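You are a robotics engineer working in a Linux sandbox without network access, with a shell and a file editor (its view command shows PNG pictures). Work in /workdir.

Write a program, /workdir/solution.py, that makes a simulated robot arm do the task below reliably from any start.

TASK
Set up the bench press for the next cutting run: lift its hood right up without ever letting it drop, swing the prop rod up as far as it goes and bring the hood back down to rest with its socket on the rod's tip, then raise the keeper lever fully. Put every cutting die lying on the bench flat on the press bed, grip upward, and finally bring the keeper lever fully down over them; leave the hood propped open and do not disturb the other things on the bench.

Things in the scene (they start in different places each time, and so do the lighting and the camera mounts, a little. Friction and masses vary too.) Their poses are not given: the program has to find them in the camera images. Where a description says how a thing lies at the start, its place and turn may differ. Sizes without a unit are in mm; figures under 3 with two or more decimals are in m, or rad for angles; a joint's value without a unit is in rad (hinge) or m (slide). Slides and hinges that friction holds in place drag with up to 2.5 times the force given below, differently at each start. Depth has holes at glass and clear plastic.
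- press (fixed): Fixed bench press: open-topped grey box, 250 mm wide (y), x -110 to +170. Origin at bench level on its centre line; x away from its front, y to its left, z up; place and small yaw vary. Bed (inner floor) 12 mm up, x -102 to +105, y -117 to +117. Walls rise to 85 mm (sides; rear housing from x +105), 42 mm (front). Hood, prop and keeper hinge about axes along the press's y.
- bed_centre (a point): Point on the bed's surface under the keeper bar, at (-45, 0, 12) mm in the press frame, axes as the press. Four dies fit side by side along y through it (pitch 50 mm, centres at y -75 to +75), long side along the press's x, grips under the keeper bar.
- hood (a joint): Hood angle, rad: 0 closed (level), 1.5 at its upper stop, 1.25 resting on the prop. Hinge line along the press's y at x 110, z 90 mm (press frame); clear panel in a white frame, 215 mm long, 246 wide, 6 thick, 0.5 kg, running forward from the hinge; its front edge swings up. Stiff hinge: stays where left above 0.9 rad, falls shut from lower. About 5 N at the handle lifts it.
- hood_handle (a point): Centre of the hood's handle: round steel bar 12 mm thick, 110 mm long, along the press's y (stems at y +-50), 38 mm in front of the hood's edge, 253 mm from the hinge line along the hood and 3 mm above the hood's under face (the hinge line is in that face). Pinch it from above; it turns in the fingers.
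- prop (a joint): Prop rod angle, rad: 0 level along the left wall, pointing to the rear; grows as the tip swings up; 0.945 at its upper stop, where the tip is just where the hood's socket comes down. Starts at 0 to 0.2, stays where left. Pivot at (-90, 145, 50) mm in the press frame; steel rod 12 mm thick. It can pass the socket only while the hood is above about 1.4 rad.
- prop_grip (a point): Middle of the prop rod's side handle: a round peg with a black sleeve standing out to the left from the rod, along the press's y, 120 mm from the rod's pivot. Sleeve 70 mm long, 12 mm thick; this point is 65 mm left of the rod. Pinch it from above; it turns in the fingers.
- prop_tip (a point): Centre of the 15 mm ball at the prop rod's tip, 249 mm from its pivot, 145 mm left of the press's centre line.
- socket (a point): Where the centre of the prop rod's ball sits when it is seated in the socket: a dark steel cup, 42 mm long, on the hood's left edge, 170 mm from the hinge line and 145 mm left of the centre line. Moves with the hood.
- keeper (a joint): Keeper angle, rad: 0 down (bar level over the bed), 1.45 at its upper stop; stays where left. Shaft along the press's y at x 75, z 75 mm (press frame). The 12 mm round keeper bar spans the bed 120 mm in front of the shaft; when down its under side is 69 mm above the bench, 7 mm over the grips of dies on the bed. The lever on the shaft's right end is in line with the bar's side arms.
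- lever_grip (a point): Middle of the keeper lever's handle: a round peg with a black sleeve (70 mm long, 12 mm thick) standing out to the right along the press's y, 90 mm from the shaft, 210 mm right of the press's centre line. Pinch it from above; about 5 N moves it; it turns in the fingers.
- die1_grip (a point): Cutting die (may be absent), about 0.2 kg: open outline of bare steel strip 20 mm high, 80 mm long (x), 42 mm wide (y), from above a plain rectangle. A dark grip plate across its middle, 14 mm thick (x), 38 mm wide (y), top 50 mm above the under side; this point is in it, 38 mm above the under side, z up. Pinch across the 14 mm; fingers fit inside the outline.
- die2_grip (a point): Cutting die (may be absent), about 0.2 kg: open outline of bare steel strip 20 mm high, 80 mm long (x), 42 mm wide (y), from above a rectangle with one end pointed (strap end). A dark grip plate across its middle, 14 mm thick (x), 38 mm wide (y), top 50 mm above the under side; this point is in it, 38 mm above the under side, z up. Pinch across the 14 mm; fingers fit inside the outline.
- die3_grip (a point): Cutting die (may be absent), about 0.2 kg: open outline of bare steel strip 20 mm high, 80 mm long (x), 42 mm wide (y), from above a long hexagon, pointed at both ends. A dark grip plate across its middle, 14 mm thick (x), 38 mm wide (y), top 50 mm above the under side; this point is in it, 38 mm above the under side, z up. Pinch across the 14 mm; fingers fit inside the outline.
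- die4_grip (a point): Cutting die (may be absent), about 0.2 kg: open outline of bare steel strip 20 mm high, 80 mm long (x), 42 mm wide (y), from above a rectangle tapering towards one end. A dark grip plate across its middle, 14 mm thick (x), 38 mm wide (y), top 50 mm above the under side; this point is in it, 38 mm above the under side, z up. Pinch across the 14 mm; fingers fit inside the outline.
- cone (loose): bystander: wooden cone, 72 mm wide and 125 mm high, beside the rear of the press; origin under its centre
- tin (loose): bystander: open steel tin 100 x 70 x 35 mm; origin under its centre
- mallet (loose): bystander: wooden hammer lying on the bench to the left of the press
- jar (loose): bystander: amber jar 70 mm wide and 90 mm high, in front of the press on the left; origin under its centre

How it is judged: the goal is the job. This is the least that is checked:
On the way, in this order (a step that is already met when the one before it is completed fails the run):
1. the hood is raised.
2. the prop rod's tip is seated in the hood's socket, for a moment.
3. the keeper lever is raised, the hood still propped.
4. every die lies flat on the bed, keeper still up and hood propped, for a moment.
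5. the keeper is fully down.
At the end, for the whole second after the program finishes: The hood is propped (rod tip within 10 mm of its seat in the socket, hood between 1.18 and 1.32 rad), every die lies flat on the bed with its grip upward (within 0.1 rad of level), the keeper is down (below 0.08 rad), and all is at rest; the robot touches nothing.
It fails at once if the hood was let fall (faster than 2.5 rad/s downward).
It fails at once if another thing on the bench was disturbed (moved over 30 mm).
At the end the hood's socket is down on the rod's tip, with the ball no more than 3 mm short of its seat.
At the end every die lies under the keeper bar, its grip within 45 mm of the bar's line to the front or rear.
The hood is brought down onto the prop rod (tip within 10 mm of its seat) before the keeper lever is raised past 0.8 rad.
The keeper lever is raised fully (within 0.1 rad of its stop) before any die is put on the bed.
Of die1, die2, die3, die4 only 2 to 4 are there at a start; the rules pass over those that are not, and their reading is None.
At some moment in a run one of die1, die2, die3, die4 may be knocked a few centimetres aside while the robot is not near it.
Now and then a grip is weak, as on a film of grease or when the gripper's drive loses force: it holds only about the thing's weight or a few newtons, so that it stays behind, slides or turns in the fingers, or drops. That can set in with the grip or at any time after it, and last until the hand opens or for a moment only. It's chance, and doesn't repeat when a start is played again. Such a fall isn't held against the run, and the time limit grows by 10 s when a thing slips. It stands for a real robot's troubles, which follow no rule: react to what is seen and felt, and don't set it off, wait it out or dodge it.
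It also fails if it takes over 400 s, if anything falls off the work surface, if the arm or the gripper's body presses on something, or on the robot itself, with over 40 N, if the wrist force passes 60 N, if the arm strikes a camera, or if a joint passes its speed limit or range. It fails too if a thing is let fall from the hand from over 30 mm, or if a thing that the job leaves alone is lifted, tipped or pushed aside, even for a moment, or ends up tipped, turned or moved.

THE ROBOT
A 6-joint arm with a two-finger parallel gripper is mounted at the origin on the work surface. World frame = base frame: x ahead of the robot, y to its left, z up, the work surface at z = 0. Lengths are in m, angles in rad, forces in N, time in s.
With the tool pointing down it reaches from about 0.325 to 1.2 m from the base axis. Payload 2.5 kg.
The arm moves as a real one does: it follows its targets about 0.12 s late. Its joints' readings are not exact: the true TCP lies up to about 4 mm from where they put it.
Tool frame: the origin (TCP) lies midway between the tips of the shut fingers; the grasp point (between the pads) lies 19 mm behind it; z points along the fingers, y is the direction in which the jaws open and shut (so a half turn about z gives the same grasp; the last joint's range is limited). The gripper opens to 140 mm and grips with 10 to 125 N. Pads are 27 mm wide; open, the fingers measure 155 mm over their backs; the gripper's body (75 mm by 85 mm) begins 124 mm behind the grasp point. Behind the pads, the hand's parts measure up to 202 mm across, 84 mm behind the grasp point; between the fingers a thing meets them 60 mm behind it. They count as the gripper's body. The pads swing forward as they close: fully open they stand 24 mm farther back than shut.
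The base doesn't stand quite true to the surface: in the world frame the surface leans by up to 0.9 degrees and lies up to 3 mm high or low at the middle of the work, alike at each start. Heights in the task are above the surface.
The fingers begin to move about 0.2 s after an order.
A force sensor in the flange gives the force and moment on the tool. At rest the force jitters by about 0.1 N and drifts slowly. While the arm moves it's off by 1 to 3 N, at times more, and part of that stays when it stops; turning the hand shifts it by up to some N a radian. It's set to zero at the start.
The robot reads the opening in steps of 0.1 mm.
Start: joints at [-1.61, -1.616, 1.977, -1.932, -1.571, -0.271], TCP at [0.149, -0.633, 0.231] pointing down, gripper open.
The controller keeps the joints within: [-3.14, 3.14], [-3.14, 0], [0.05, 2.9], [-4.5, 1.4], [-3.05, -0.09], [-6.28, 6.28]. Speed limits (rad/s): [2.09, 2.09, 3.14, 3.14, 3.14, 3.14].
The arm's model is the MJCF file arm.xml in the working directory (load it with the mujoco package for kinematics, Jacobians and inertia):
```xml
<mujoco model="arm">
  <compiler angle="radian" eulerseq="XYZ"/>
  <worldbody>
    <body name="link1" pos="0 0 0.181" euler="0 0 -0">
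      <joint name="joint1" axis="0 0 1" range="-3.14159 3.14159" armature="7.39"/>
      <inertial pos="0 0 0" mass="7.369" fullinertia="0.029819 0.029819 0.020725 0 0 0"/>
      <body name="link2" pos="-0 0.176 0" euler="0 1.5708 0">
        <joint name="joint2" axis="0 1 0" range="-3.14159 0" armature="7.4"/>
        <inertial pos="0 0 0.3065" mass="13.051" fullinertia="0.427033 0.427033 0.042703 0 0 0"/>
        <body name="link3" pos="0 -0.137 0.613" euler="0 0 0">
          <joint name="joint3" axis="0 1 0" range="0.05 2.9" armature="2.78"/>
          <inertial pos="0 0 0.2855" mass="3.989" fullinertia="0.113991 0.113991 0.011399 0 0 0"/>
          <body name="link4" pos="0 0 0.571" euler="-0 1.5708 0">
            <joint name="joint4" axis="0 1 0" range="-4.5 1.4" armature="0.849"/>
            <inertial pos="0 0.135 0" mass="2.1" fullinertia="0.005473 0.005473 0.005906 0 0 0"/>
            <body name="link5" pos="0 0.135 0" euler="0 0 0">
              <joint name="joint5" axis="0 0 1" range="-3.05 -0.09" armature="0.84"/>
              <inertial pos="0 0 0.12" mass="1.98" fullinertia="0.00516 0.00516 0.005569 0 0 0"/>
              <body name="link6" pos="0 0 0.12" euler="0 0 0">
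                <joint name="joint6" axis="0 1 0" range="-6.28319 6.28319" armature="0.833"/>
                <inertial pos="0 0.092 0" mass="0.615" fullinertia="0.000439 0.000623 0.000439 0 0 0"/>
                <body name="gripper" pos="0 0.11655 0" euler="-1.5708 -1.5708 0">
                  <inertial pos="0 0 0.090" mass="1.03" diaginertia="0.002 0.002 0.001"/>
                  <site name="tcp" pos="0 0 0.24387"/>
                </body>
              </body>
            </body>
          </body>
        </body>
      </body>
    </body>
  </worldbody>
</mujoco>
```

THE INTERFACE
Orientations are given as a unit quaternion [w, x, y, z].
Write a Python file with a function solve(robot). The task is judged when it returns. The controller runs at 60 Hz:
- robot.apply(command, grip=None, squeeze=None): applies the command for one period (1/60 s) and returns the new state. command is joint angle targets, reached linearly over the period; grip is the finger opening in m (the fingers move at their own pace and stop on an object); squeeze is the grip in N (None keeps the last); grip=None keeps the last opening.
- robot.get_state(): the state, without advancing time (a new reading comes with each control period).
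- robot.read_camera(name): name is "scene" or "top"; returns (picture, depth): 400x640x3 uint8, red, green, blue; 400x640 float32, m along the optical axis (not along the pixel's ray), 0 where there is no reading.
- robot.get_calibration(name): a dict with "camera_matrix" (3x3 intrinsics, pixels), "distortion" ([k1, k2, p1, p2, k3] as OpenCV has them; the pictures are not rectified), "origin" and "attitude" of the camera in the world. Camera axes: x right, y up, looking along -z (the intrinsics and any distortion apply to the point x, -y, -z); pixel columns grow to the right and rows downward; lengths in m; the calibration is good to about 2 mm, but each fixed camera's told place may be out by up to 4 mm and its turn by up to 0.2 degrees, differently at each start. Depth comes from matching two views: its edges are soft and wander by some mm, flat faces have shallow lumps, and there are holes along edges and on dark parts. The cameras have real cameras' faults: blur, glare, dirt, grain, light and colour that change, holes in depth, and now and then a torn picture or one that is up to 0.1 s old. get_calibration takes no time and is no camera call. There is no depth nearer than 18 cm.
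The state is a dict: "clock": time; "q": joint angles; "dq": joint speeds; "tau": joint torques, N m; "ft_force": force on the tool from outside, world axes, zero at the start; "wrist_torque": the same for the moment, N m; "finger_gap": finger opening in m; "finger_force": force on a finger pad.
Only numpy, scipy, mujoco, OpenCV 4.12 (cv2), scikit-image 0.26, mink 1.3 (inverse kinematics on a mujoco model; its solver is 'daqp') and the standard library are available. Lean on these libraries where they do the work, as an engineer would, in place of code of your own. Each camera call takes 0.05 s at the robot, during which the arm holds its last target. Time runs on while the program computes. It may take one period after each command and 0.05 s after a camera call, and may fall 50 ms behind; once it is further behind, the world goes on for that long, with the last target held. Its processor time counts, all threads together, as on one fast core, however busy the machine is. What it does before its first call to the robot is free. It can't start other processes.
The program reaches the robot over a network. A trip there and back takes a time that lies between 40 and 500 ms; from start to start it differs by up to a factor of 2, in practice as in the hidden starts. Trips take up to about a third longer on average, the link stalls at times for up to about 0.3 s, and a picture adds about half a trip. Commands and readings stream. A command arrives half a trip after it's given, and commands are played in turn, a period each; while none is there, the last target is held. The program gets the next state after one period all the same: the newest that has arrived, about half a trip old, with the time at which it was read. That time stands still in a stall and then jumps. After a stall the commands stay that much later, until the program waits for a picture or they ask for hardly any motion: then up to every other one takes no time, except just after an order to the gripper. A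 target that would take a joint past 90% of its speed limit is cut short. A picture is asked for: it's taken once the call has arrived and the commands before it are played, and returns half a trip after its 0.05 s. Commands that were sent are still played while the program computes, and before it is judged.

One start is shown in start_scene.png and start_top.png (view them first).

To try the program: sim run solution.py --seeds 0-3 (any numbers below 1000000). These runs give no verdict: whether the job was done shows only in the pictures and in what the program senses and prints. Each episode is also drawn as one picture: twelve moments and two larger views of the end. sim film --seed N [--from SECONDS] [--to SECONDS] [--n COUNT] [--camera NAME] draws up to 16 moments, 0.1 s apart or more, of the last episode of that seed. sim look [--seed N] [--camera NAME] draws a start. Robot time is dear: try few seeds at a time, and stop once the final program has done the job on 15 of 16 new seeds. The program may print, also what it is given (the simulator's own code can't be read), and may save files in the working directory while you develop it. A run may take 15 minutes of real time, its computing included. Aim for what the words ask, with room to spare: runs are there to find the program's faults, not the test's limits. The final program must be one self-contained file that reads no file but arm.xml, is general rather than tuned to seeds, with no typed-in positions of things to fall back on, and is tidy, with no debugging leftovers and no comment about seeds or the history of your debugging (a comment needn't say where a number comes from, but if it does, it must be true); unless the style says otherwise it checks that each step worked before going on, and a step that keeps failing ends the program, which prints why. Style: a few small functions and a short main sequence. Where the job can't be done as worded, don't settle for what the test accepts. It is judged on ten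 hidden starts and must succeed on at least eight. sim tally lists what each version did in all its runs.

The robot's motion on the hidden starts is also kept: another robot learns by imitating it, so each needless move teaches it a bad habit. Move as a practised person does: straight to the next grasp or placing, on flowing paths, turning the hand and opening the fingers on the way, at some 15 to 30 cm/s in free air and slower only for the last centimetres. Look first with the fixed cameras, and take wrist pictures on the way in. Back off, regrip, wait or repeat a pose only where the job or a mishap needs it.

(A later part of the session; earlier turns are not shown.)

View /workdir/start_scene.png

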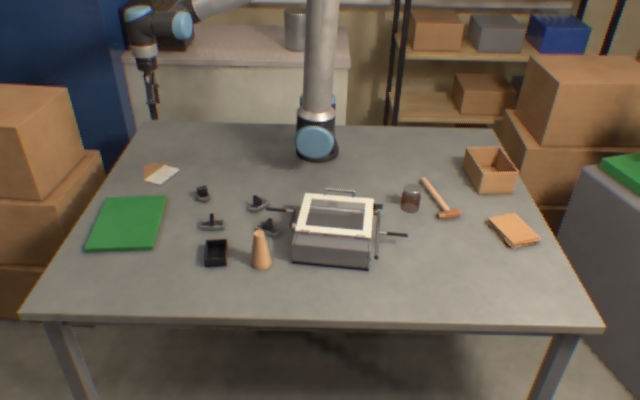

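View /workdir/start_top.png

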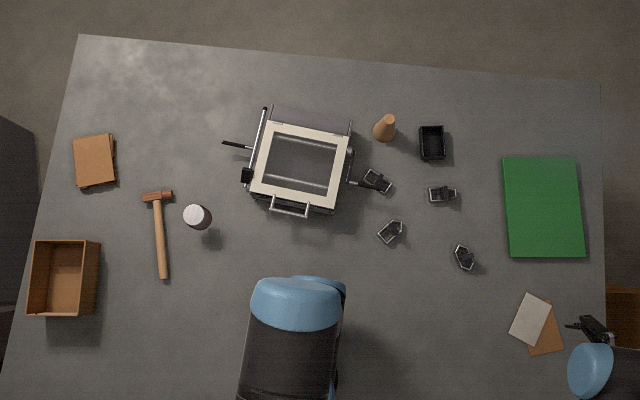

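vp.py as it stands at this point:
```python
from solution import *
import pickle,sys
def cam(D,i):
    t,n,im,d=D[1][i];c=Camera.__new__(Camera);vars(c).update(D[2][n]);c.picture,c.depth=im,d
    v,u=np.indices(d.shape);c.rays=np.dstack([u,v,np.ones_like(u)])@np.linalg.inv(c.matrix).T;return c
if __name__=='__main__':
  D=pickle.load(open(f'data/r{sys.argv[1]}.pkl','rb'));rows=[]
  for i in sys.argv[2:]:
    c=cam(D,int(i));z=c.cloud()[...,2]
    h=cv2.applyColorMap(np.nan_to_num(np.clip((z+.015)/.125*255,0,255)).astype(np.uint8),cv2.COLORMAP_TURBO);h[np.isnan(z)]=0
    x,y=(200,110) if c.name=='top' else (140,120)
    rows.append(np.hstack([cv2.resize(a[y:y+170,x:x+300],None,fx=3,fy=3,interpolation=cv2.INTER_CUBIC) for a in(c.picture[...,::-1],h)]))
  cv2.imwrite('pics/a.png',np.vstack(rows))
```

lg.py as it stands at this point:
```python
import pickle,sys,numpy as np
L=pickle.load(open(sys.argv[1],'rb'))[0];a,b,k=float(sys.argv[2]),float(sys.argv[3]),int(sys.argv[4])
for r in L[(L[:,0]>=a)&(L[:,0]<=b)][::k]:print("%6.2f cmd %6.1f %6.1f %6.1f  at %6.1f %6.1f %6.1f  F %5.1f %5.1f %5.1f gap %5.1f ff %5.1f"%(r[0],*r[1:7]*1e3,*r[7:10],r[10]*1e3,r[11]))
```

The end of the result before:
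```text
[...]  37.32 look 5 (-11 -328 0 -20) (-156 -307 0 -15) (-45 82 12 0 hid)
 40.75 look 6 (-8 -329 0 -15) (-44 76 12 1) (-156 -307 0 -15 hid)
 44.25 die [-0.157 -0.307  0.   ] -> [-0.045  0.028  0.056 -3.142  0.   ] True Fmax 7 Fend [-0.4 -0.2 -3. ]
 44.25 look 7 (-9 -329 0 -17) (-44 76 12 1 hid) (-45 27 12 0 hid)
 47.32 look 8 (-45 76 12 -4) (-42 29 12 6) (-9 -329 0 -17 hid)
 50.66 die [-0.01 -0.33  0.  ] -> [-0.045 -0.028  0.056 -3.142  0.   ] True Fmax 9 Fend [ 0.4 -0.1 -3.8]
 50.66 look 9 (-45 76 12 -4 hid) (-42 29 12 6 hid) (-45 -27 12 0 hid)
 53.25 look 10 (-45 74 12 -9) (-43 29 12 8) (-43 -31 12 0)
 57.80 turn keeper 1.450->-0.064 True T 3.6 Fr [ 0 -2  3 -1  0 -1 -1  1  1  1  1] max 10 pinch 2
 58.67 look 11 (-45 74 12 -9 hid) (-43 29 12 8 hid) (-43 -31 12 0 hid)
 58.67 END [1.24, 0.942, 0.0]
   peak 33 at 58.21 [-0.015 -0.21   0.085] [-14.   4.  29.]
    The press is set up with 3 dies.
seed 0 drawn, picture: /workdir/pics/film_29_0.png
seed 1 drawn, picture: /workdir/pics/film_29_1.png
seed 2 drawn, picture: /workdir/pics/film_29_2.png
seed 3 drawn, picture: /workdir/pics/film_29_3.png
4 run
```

```bash
cd /workdir; python vp.py 2 12 14; python lg.py data/r2.pkl 72.8 75.2 5; echo;python lg.py data/r1.pkl 32.3 33.7 3; echo; python lg.py data/r1.pkl 39.4 41 4;echo; python lg.py data/r2.pkl 63.2 67.5 8; python - <<'E'
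from vp import *
D=pickle.load(open('data/r1.pkl','rb'));c=cam(D,15);z=c.cloud()[...,2]
h=cv2.applyColorMap(np.nan_to_num(np.clip((z+.015)/.125*255,0,255)).astype(np.uint8),cv2.COLORMAP_TURBO);h[np.isnan(z)]=0
cv2.imwrite('pics/b.png',np.hstack([c.picture[...,::-1],h]))
E
```

View /workdir/pics/a.png

View /workdir/pics/b.png

View /workdir/pics/film_29_0.png

```text
 72.80 cmd  -17.7 -210.0   71.8  at  -17.4 -210.5   73.5  F  -4.8  -5.1   7.7 gap  10.7 ff  19.9
 72.88 cmd  -17.7 -210.0   71.4  at  -17.5 -210.5   73.1  F  -4.1  -5.1   6.7 gap  10.7 ff  19.9
 72.93 cmd  -17.7 -210.0   71.1  at  -17.5 -210.5   72.8  F  -4.3  -5.5   6.6 gap  10.7 ff  19.9
 73.04 cmd  -17.8 -210.0   70.8  at  -17.5 -210.5   72.4  F  -4.2  -4.8   7.5 gap  10.7 ff  19.9
 73.12 cmd  -17.8 -210.0   70.4  at  -17.5 -210.5   72.1  F  -4.2  -4.7   7.4 gap  10.7 ff  19.9
 73.21 cmd  -17.8 -210.0   70.1  at  -17.5 -210.5   71.8  F  -3.9  -4.9   7.4 gap  10.7 ff  19.9
 73.29 cmd  -17.8 -210.0   69.8  at  -17.5 -210.5   71.4  F  -4.0  -5.1   7.3 gap  10.7 ff  19.9
 73.38 cmd  -17.8 -210.0   69.4  at  -17.5 -210.5   71.1  F  -4.4  -5.0   7.3 gap  10.7 ff  20.0
 73.46 cmd  -17.8 -210.0   69.1  at  -17.6 -210.4   70.7  F  -4.0  -5.4   6.7 gap  10.7 ff  19.9
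 73.49 cmd  -17.8 -210.0   68.8  at  -17.6 -210.4   70.6  F  -3.9  -5.2   6.6 gap  10.7 ff  19.9
 73.62 cmd  -17.8 -210.0   68.4  at  -17.6 -210.4   70.1  F  -4.3  -5.0   6.6 gap  10.7 ff  19.9
 73.70 cmd  -17.8 -210.0   68.1  at  -17.6 -210.4   69.8  F  -4.4  -4.4   6.5 gap  10.7 ff  20.0
 73.78 cmd  -17.8 -210.0   67.8  at  -17.5 -210.4   69.5  F  -4.0  -5.2   6.7 gap  10.7 ff  20.0
 73.88 cmd  -17.8 -210.0   67.4  at  -17.5 -210.4   69.1  F  -4.1  -4.7   7.1 gap  10.7 ff  20.0
 73.96 cmd  -17.8 -210.0   67.1  at  -17.5 -210.4   68.8  F  -4.6  -4.8   7.5 gap  10.7 ff  20.0
 73.99 cmd  -17.8 -210.0   66.8  at  -17.5 -210.4   68.7  F  -4.4  -4.6   7.7 gap  10.7 ff  20.0
 74.12 cmd  -17.8 -210.0   66.4  at  -17.5 -210.5   68.2  F  -6.9  -3.5  14.9 gap  10.7 ff  20.7
 74.22 cmd  -17.8 -210.0   66.4  at  -17.4 -210.5   68.0  F -11.3  -1.8  22.4 gap  10.7 ff  21.4
 74.25 cmd  -17.8 -210.0   66.4  at  -17.4 -210.5   67.9  F -11.6  -1.4  22.8 gap  10.7 ff  21.4
 74.37 cmd  -17.8 -210.0   67.4  at  -17.3 -210.5   67.7  F -16.9   0.4  32.7 gap  10.7 ff  22.6
 74.42 cmd  -17.8 -210.0   72.4  at  -17.3 -210.6   67.6  F -17.9  -0.1  35.1 gap  10.7 ff  22.7
 74.53 cmd  -17.8 -210.0   84.0  at  -17.3 -210.6   67.5  F -19.1   0.5  37.1 gap  10.7 ff  22.9
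 74.62 cmd  -17.8 -210.0  101.4  at  -17.6 -210.1   67.0  F  -0.6  -0.0   0.5 gap  24.7 ff   0.0
 74.71 cmd  -17.8 -210.0  118.8  at  -17.9 -210.0   68.3  F  -0.7  -1.1  -0.7 gap  36.0 ff   0.0
 74.80 cmd  -17.8 -210.0  130.5  at  -18.1 -209.9   74.8  F   0.5   0.3  -2.9 gap  36.0 ff   0.0
 74.88 cmd  -17.8 -210.0  135.4  at  -18.1 -209.9   85.6  F  -0.2  -0.0  -2.2 gap  36.0 ff   0.0
 74.95 cmd  -17.8 -210.0  136.4  at  -17.9 -210.0  100.1  F  -0.8  -1.4  -0.7 gap  36.0 ff   0.0

 32.33 cmd -126.7 -459.3   44.0  at -126.7 -459.3   44.0  F   0.7   0.4   0.4 gap  46.0 ff   0.0
 32.38 cmd -126.7 -459.3   44.0  at -126.7 -459.3   44.0  F   0.5   0.5   0.3 gap  38.1 ff   0.0
 32.42 cmd -126.7 -459.3   44.0  at -126.7 -459.3   44.0  F   0.5   0.6   0.3 gap  27.8 ff   0.0
 32.48 cmd -126.7 -459.3   44.0  at -126.7 -459.3   44.0  F   0.4   0.2   0.6 gap  15.3 ff   0.0
 32.52 cmd -126.7 -459.3   44.0  at -126.7 -459.5   44.1  F   0.5   0.5   2.9 gap  13.2 ff  16.9
 32.57 cmd -126.7 -459.3   44.0  at -126.7 -459.5   44.1  F   0.0   0.4   1.5 gap  13.2 ff  16.7
 32.62 cmd -126.7 -459.3   44.1  at -126.7 -459.4   44.1  F  -0.3   0.6   1.1 gap  13.2 ff  16.7
 32.67 cmd -126.7 -459.3   44.8  at -126.7 -459.5   44.1  F  -0.3   0.5   0.9 gap  13.2 ff  16.7
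 32.73 cmd -126.7 -459.3   46.6  at -126.7 -459.4   44.1  F  -0.1   0.5   1.3 gap  13.2 ff  16.7
 32.73 cmd -126.7 -459.3   50.1  at -126.7 -459.4   44.1  F  -0.2   0.1   1.1 gap  13.2 ff  16.7
 32.78 cmd -126.7 -459.3   55.7  at -126.7 -459.4   44.1  F  -0.3   0.4   1.2 gap  13.2 ff  16.7
 32.88 cmd -126.7 -459.3   63.2  at -126.7 -459.4   44.1  F   0.2   0.4  -0.3 gap  13.5 ff  12.6
 32.93 cmd -126.7 -459.3   72.3  at -126.8 -459.2   44.3  F   0.1   0.6  -0.8 gap  13.5 ff  12.2
 32.98 cmd -126.7 -459.3   82.3  at -126.8 -459.2   45.1  F   0.4   0.4  -0.7 gap  13.5 ff  12.0
 33.03 cmd -126.7 -459.0   92.5  at -126.9 -459.1   47.0  F   0.1   0.6  -2.4 gap  13.5 ff  11.5
 33.08 cmd -126.5 -457.8  102.0  at -126.9 -459.0   50.5  F   0.2   0.1  -2.5 gap  13.5 ff  10.6
 33.12 cmd -126.0 -454.9  110.3  at -126.9 -459.0   54.8  F   0.1   0.8  -3.1 gap  13.5 ff   9.6
 33.17 cmd -125.3 -449.6  116.9  at -126.9 -459.0   60.4  F   0.1   2.0  -1.8 gap  13.5 ff   8.5
 33.23 cmd -124.1 -441.8  121.7  at -126.9 -459.1   71.5  F   0.5   0.1   0.2 gap   8.5 ff   0.0
 33.28 cmd -122.6 -431.9  124.6  at -126.7 -459.1   81.0  F   2.4  -0.9   0.5 gap   0.2 ff   0.0
 33.32 cmd -121.2 -422.9  126.1  at -126.6 -458.9   87.5  F   0.7  -0.7   0.2 gap   0.0 ff   0.0
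 33.38 cmd -120.2 -416.1  126.8  at -126.2 -457.5   99.9  F  -0.2  -1.0  -0.3 gap   0.0 ff   0.0
 33.43 cmd -119.6 -412.2  127.2  at -125.8 -454.8  107.8  F  -0.3   0.7   0.8 gap   0.0 ff   0.0
 33.48 cmd -119.5 -411.2  127.2  at -125.2 -451.1  113.3  F   0.5  -0.7  -0.4 gap   0.0 ff   0.0
 33.53 cmd -119.5 -411.2  127.2  at -124.0 -443.1  119.4  F  -1.5   0.2   0.6 gap   0.0 ff   0.0
 33.58 cmd -119.5 -411.2  127.2  at -122.7 -434.7  122.9  F  -1.0   1.5   0.9 gap   0.0 ff   0.0
 33.63 cmd -119.5 -411.2  127.2  at -121.5 -426.5  125.0  F   1.6   0.2   1.9 gap   0.0 ff   0.0
 33.68 cmd -119.5 -411.2  127.4  at -120.5 -419.7  126.2  F   1.6   2.6   1.1 gap   0.0 ff   0.0

 39.50 cmd -167.7 -212.0   44.0  at -167.7 -212.0   44.0  F   1.7   2.9   0.4 gap  46.0 ff   0.0
 39.57 cmd -167.7 -212.0   44.0  at -167.7 -212.0   44.0  F   2.0   3.3   0.6 gap  43.7 ff   0.0
 39.60 cmd -167.7 -212.0   44.0  at -167.7 -212.0   44.0  F   1.9   2.6   0.6 gap  36.1 ff   0.0
 39.73 cmd -167.7 -212.0   44.0  at -167.6 -212.1   44.1  F   1.9   3.5   1.8 gap  13.2 ff  16.7
 39.79 cmd -167.7 -212.0   44.0  at -167.6 -212.1   44.1  F   2.8   3.4   1.4 gap  13.2 ff  16.6
 39.85 cmd -167.7 -212.0   44.1  at -167.6 -212.1   44.1  F   2.6   3.2   1.0 gap  13.2 ff  16.6
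 39.85 cmd -167.7 -212.0   45.2  at -167.6 -212.1   44.1  F   2.6   3.2   1.0 gap  13.2 ff  16.6
 39.99 cmd -167.7 -212.0   48.7  at -167.6 -212.1   44.1  F   2.2   3.1   1.7 gap  13.2 ff  16.6
 40.06 cmd -167.7 -212.0   55.7  at -167.6 -212.0   44.1  F   2.3   3.4   1.1 gap  13.2 ff  16.6
 40.12 cmd -167.7 -212.0   66.1  at -167.6 -212.0   44.1  F   2.2   3.1   0.9 gap  13.2 ff  16.5
 40.17 cmd -167.7 -212.0   78.9  at -167.7 -212.0   44.1  F   2.0   3.4  -1.1 gap  13.2 ff  16.3
 40.24 cmd -167.6 -211.7   92.5  at -167.9 -211.8   44.9  F   2.3   3.5  -1.6 gap  13.2 ff  16.0
 40.30 cmd -166.9 -210.0  105.5  at -167.9 -211.8   47.1  F   2.5   2.7  -3.0 gap  13.2 ff  15.5
 40.37 cmd -164.9 -205.2  116.7  at -168.0 -211.7   52.1  F   2.0   2.2  -3.0 gap  13.1 ff  15.5
 40.45 cmd -161.2 -196.4  125.6  at -168.0 -211.7   63.0  F   2.3   2.1  -3.0 gap  12.9 ff  15.5
 40.51 cmd -156.1 -184.0  132.4  at -167.9 -211.8   73.0  F   2.7   3.2  -2.1 gap   3.2 ff   0.0
 40.58 cmd -150.7 -171.1  137.4  at -167.5 -211.7   86.0  F   1.9   2.1  -2.4 gap   0.0 ff   0.0
 40.66 cmd -147.0 -162.2  140.4  at -166.5 -209.8  102.0  F   1.5  -0.1  -2.2 gap   0.0 ff   0.0
 40.70 cmd -145.2 -158.0  141.8  at -165.5 -207.5  109.4  F   1.2   0.4  -1.1 gap   0.0 ff   0.0
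 40.77 cmd -145.1 -157.7  141.9  at -162.6 -200.9  119.6  F   2.1   2.7  -0.0 gap   0.0 ff   0.0
 40.83 cmd -145.1 -157.7  141.9  at -158.4 -190.8  127.7  F   2.4   2.3   0.6 gap   0.0 ff   0.0
 40.92 cmd -145.1 -157.7  141.9  at -151.8 -174.9  135.7  F   2.0   3.4   1.4 gap   0.0 ff   0.0
 40.98 cmd -145.1 -157.7  142.3  at -148.5 -166.8  138.8  F   2.3   3.1   1.8 gap   0.0 ff   0.0

 63.23 cmd  -46.0 -580.8   44.0  at  -46.0 -580.8   44.0  F   0.1   0.5   0.5 gap  23.7 ff   0.0
 63.33 cmd  -46.0 -580.8   44.0  at  -45.9 -580.8   44.0  F   0.4   0.6   1.1 gap  13.2 ff  17.7
 63.47 cmd  -46.0 -580.8   45.8  at  -45.9 -580.8   44.0  F   0.4   0.1   0.6 gap  13.2 ff  17.6
 63.62 cmd  -46.0 -580.8   58.0  at  -45.9 -580.8   44.1  F   0.9   0.3   0.3 gap  13.2 ff  17.5
 63.73 cmd  -46.0 -580.7   82.3  at  -46.1 -580.6   44.5  F   0.7   0.5  -1.9 gap  13.2 ff  17.4
 63.88 cmd  -45.9 -577.5  107.7  at  -46.3 -580.4   53.8  F  -0.3   0.6  -3.1 gap  13.2 ff  17.4
 64.03 cmd  -45.9 -559.7  123.0  at  -46.1 -580.5   77.7  F   1.2  -1.4  -3.0 gap  13.2 ff  17.4
 64.15 cmd  -45.9 -527.4  128.0  at  -45.9 -578.6   99.9  F   0.1  -2.3  -1.6 gap  13.2 ff  17.4
 64.26 cmd  -45.8 -491.8  130.6  at  -45.7 -569.2  115.9  F   0.2  -2.1  -0.8 gap  13.2 ff  16.5
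 64.42 cmd  -45.7 -456.2  133.2  at  -45.6 -535.2  126.7  F  -0.9  -0.9  -0.3 gap  13.2 ff  17.3
 64.55 cmd  -45.6 -420.6  135.9  at  -45.7 -505.5  129.5  F  -0.9  -1.7  -3.0 gap  13.2 ff  17.3
 64.68 cmd  -45.6 -385.0  138.5  at  -45.6 -473.3  131.9  F   0.9  -0.9  -0.9 gap  13.2 ff  17.3
 64.83 cmd  -45.5 -349.4  141.2  at  -45.5 -435.8  134.7  F   0.7   0.3  -0.4 gap  13.2 ff  17.3
 64.95 cmd  -45.4 -313.8  143.8  at  -45.4 -402.5  137.2  F  -0.8  -1.1  -1.2 gap  13.2 ff  17.3
 65.09 cmd  -45.4 -278.2  146.5  at  -45.4 -364.7  140.0  F   0.3  -1.1  -2.1 gap  13.2 ff  17.3
 65.22 cmd  -45.3 -242.7  149.1  at  -45.3 -329.1  142.6  F  -1.6  -0.9  -2.2 gap  13.2 ff  17.3
 65.37 cmd  -45.2 -207.1  151.8  at  -45.2 -291.3  145.4  F  -2.8  -3.4  -2.3 gap  13.2 ff  17.3
 65.50 cmd  -45.2 -171.5  154.4  at  -45.1 -255.7  148.0  F  -1.1  -1.3  -3.2 gap  13.2 ff  17.3
 65.60 cmd  -45.1 -135.9  157.0  at  -45.1 -229.0  150.0  F  -0.3  -1.1  -2.6 gap  13.2 ff  17.3
 65.75 cmd  -45.0 -103.6  156.8  at  -45.0 -189.4  152.9  F   1.6   0.9  -1.2 gap  13.2 ff  17.3
 65.88 cmd  -45.0  -85.8  143.7  at  -45.0 -155.4  155.5  F   0.2  -1.7  -1.4 gap  13.2 ff  17.3
 66.03 cmd  -45.0  -82.5  117.8  at  -44.8 -117.3  157.1  F   0.5  -0.9  -2.9 gap  13.2 ff  17.3
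 66.15 cmd  -45.0  -82.5   90.2  at  -44.6  -95.4  151.5  F   1.0   0.7  -0.2 gap  13.2 ff  17.3
 66.28 cmd  -45.0  -82.5   69.7  at  -44.6  -84.6  132.1  F   0.8   0.6  -1.4 gap  13.2 ff  17.3
 66.42 cmd  -45.0  -82.5   59.5  at  -44.8  -82.7  105.1  F  -0.1  -2.8  -2.5 gap  13.2 ff  17.3
 66.52 cmd  -45.0  -82.5   56.3  at  -45.1  -82.5   86.0  F   0.3  -1.3  -3.3 gap  13.2 ff  17.3
 66.65 cmd  -45.0  -82.5   56.0  at  -45.3  -82.5   67.9  F   0.3  -0.5  -3.9 gap  13.2 ff  17.3
 67.28 cmd  -45.0  -82.5   56.0  at  -45.0  -82.5   56.0  F   0.1  -0.6   0.2 gap  36.0 ff   0.0
 67.38 cmd  -45.0  -82.5   57.9  at  -45.0  -82.5   56.0  F   0.2  -0.6  -0.3 gap  36.0 ff   0.0
```

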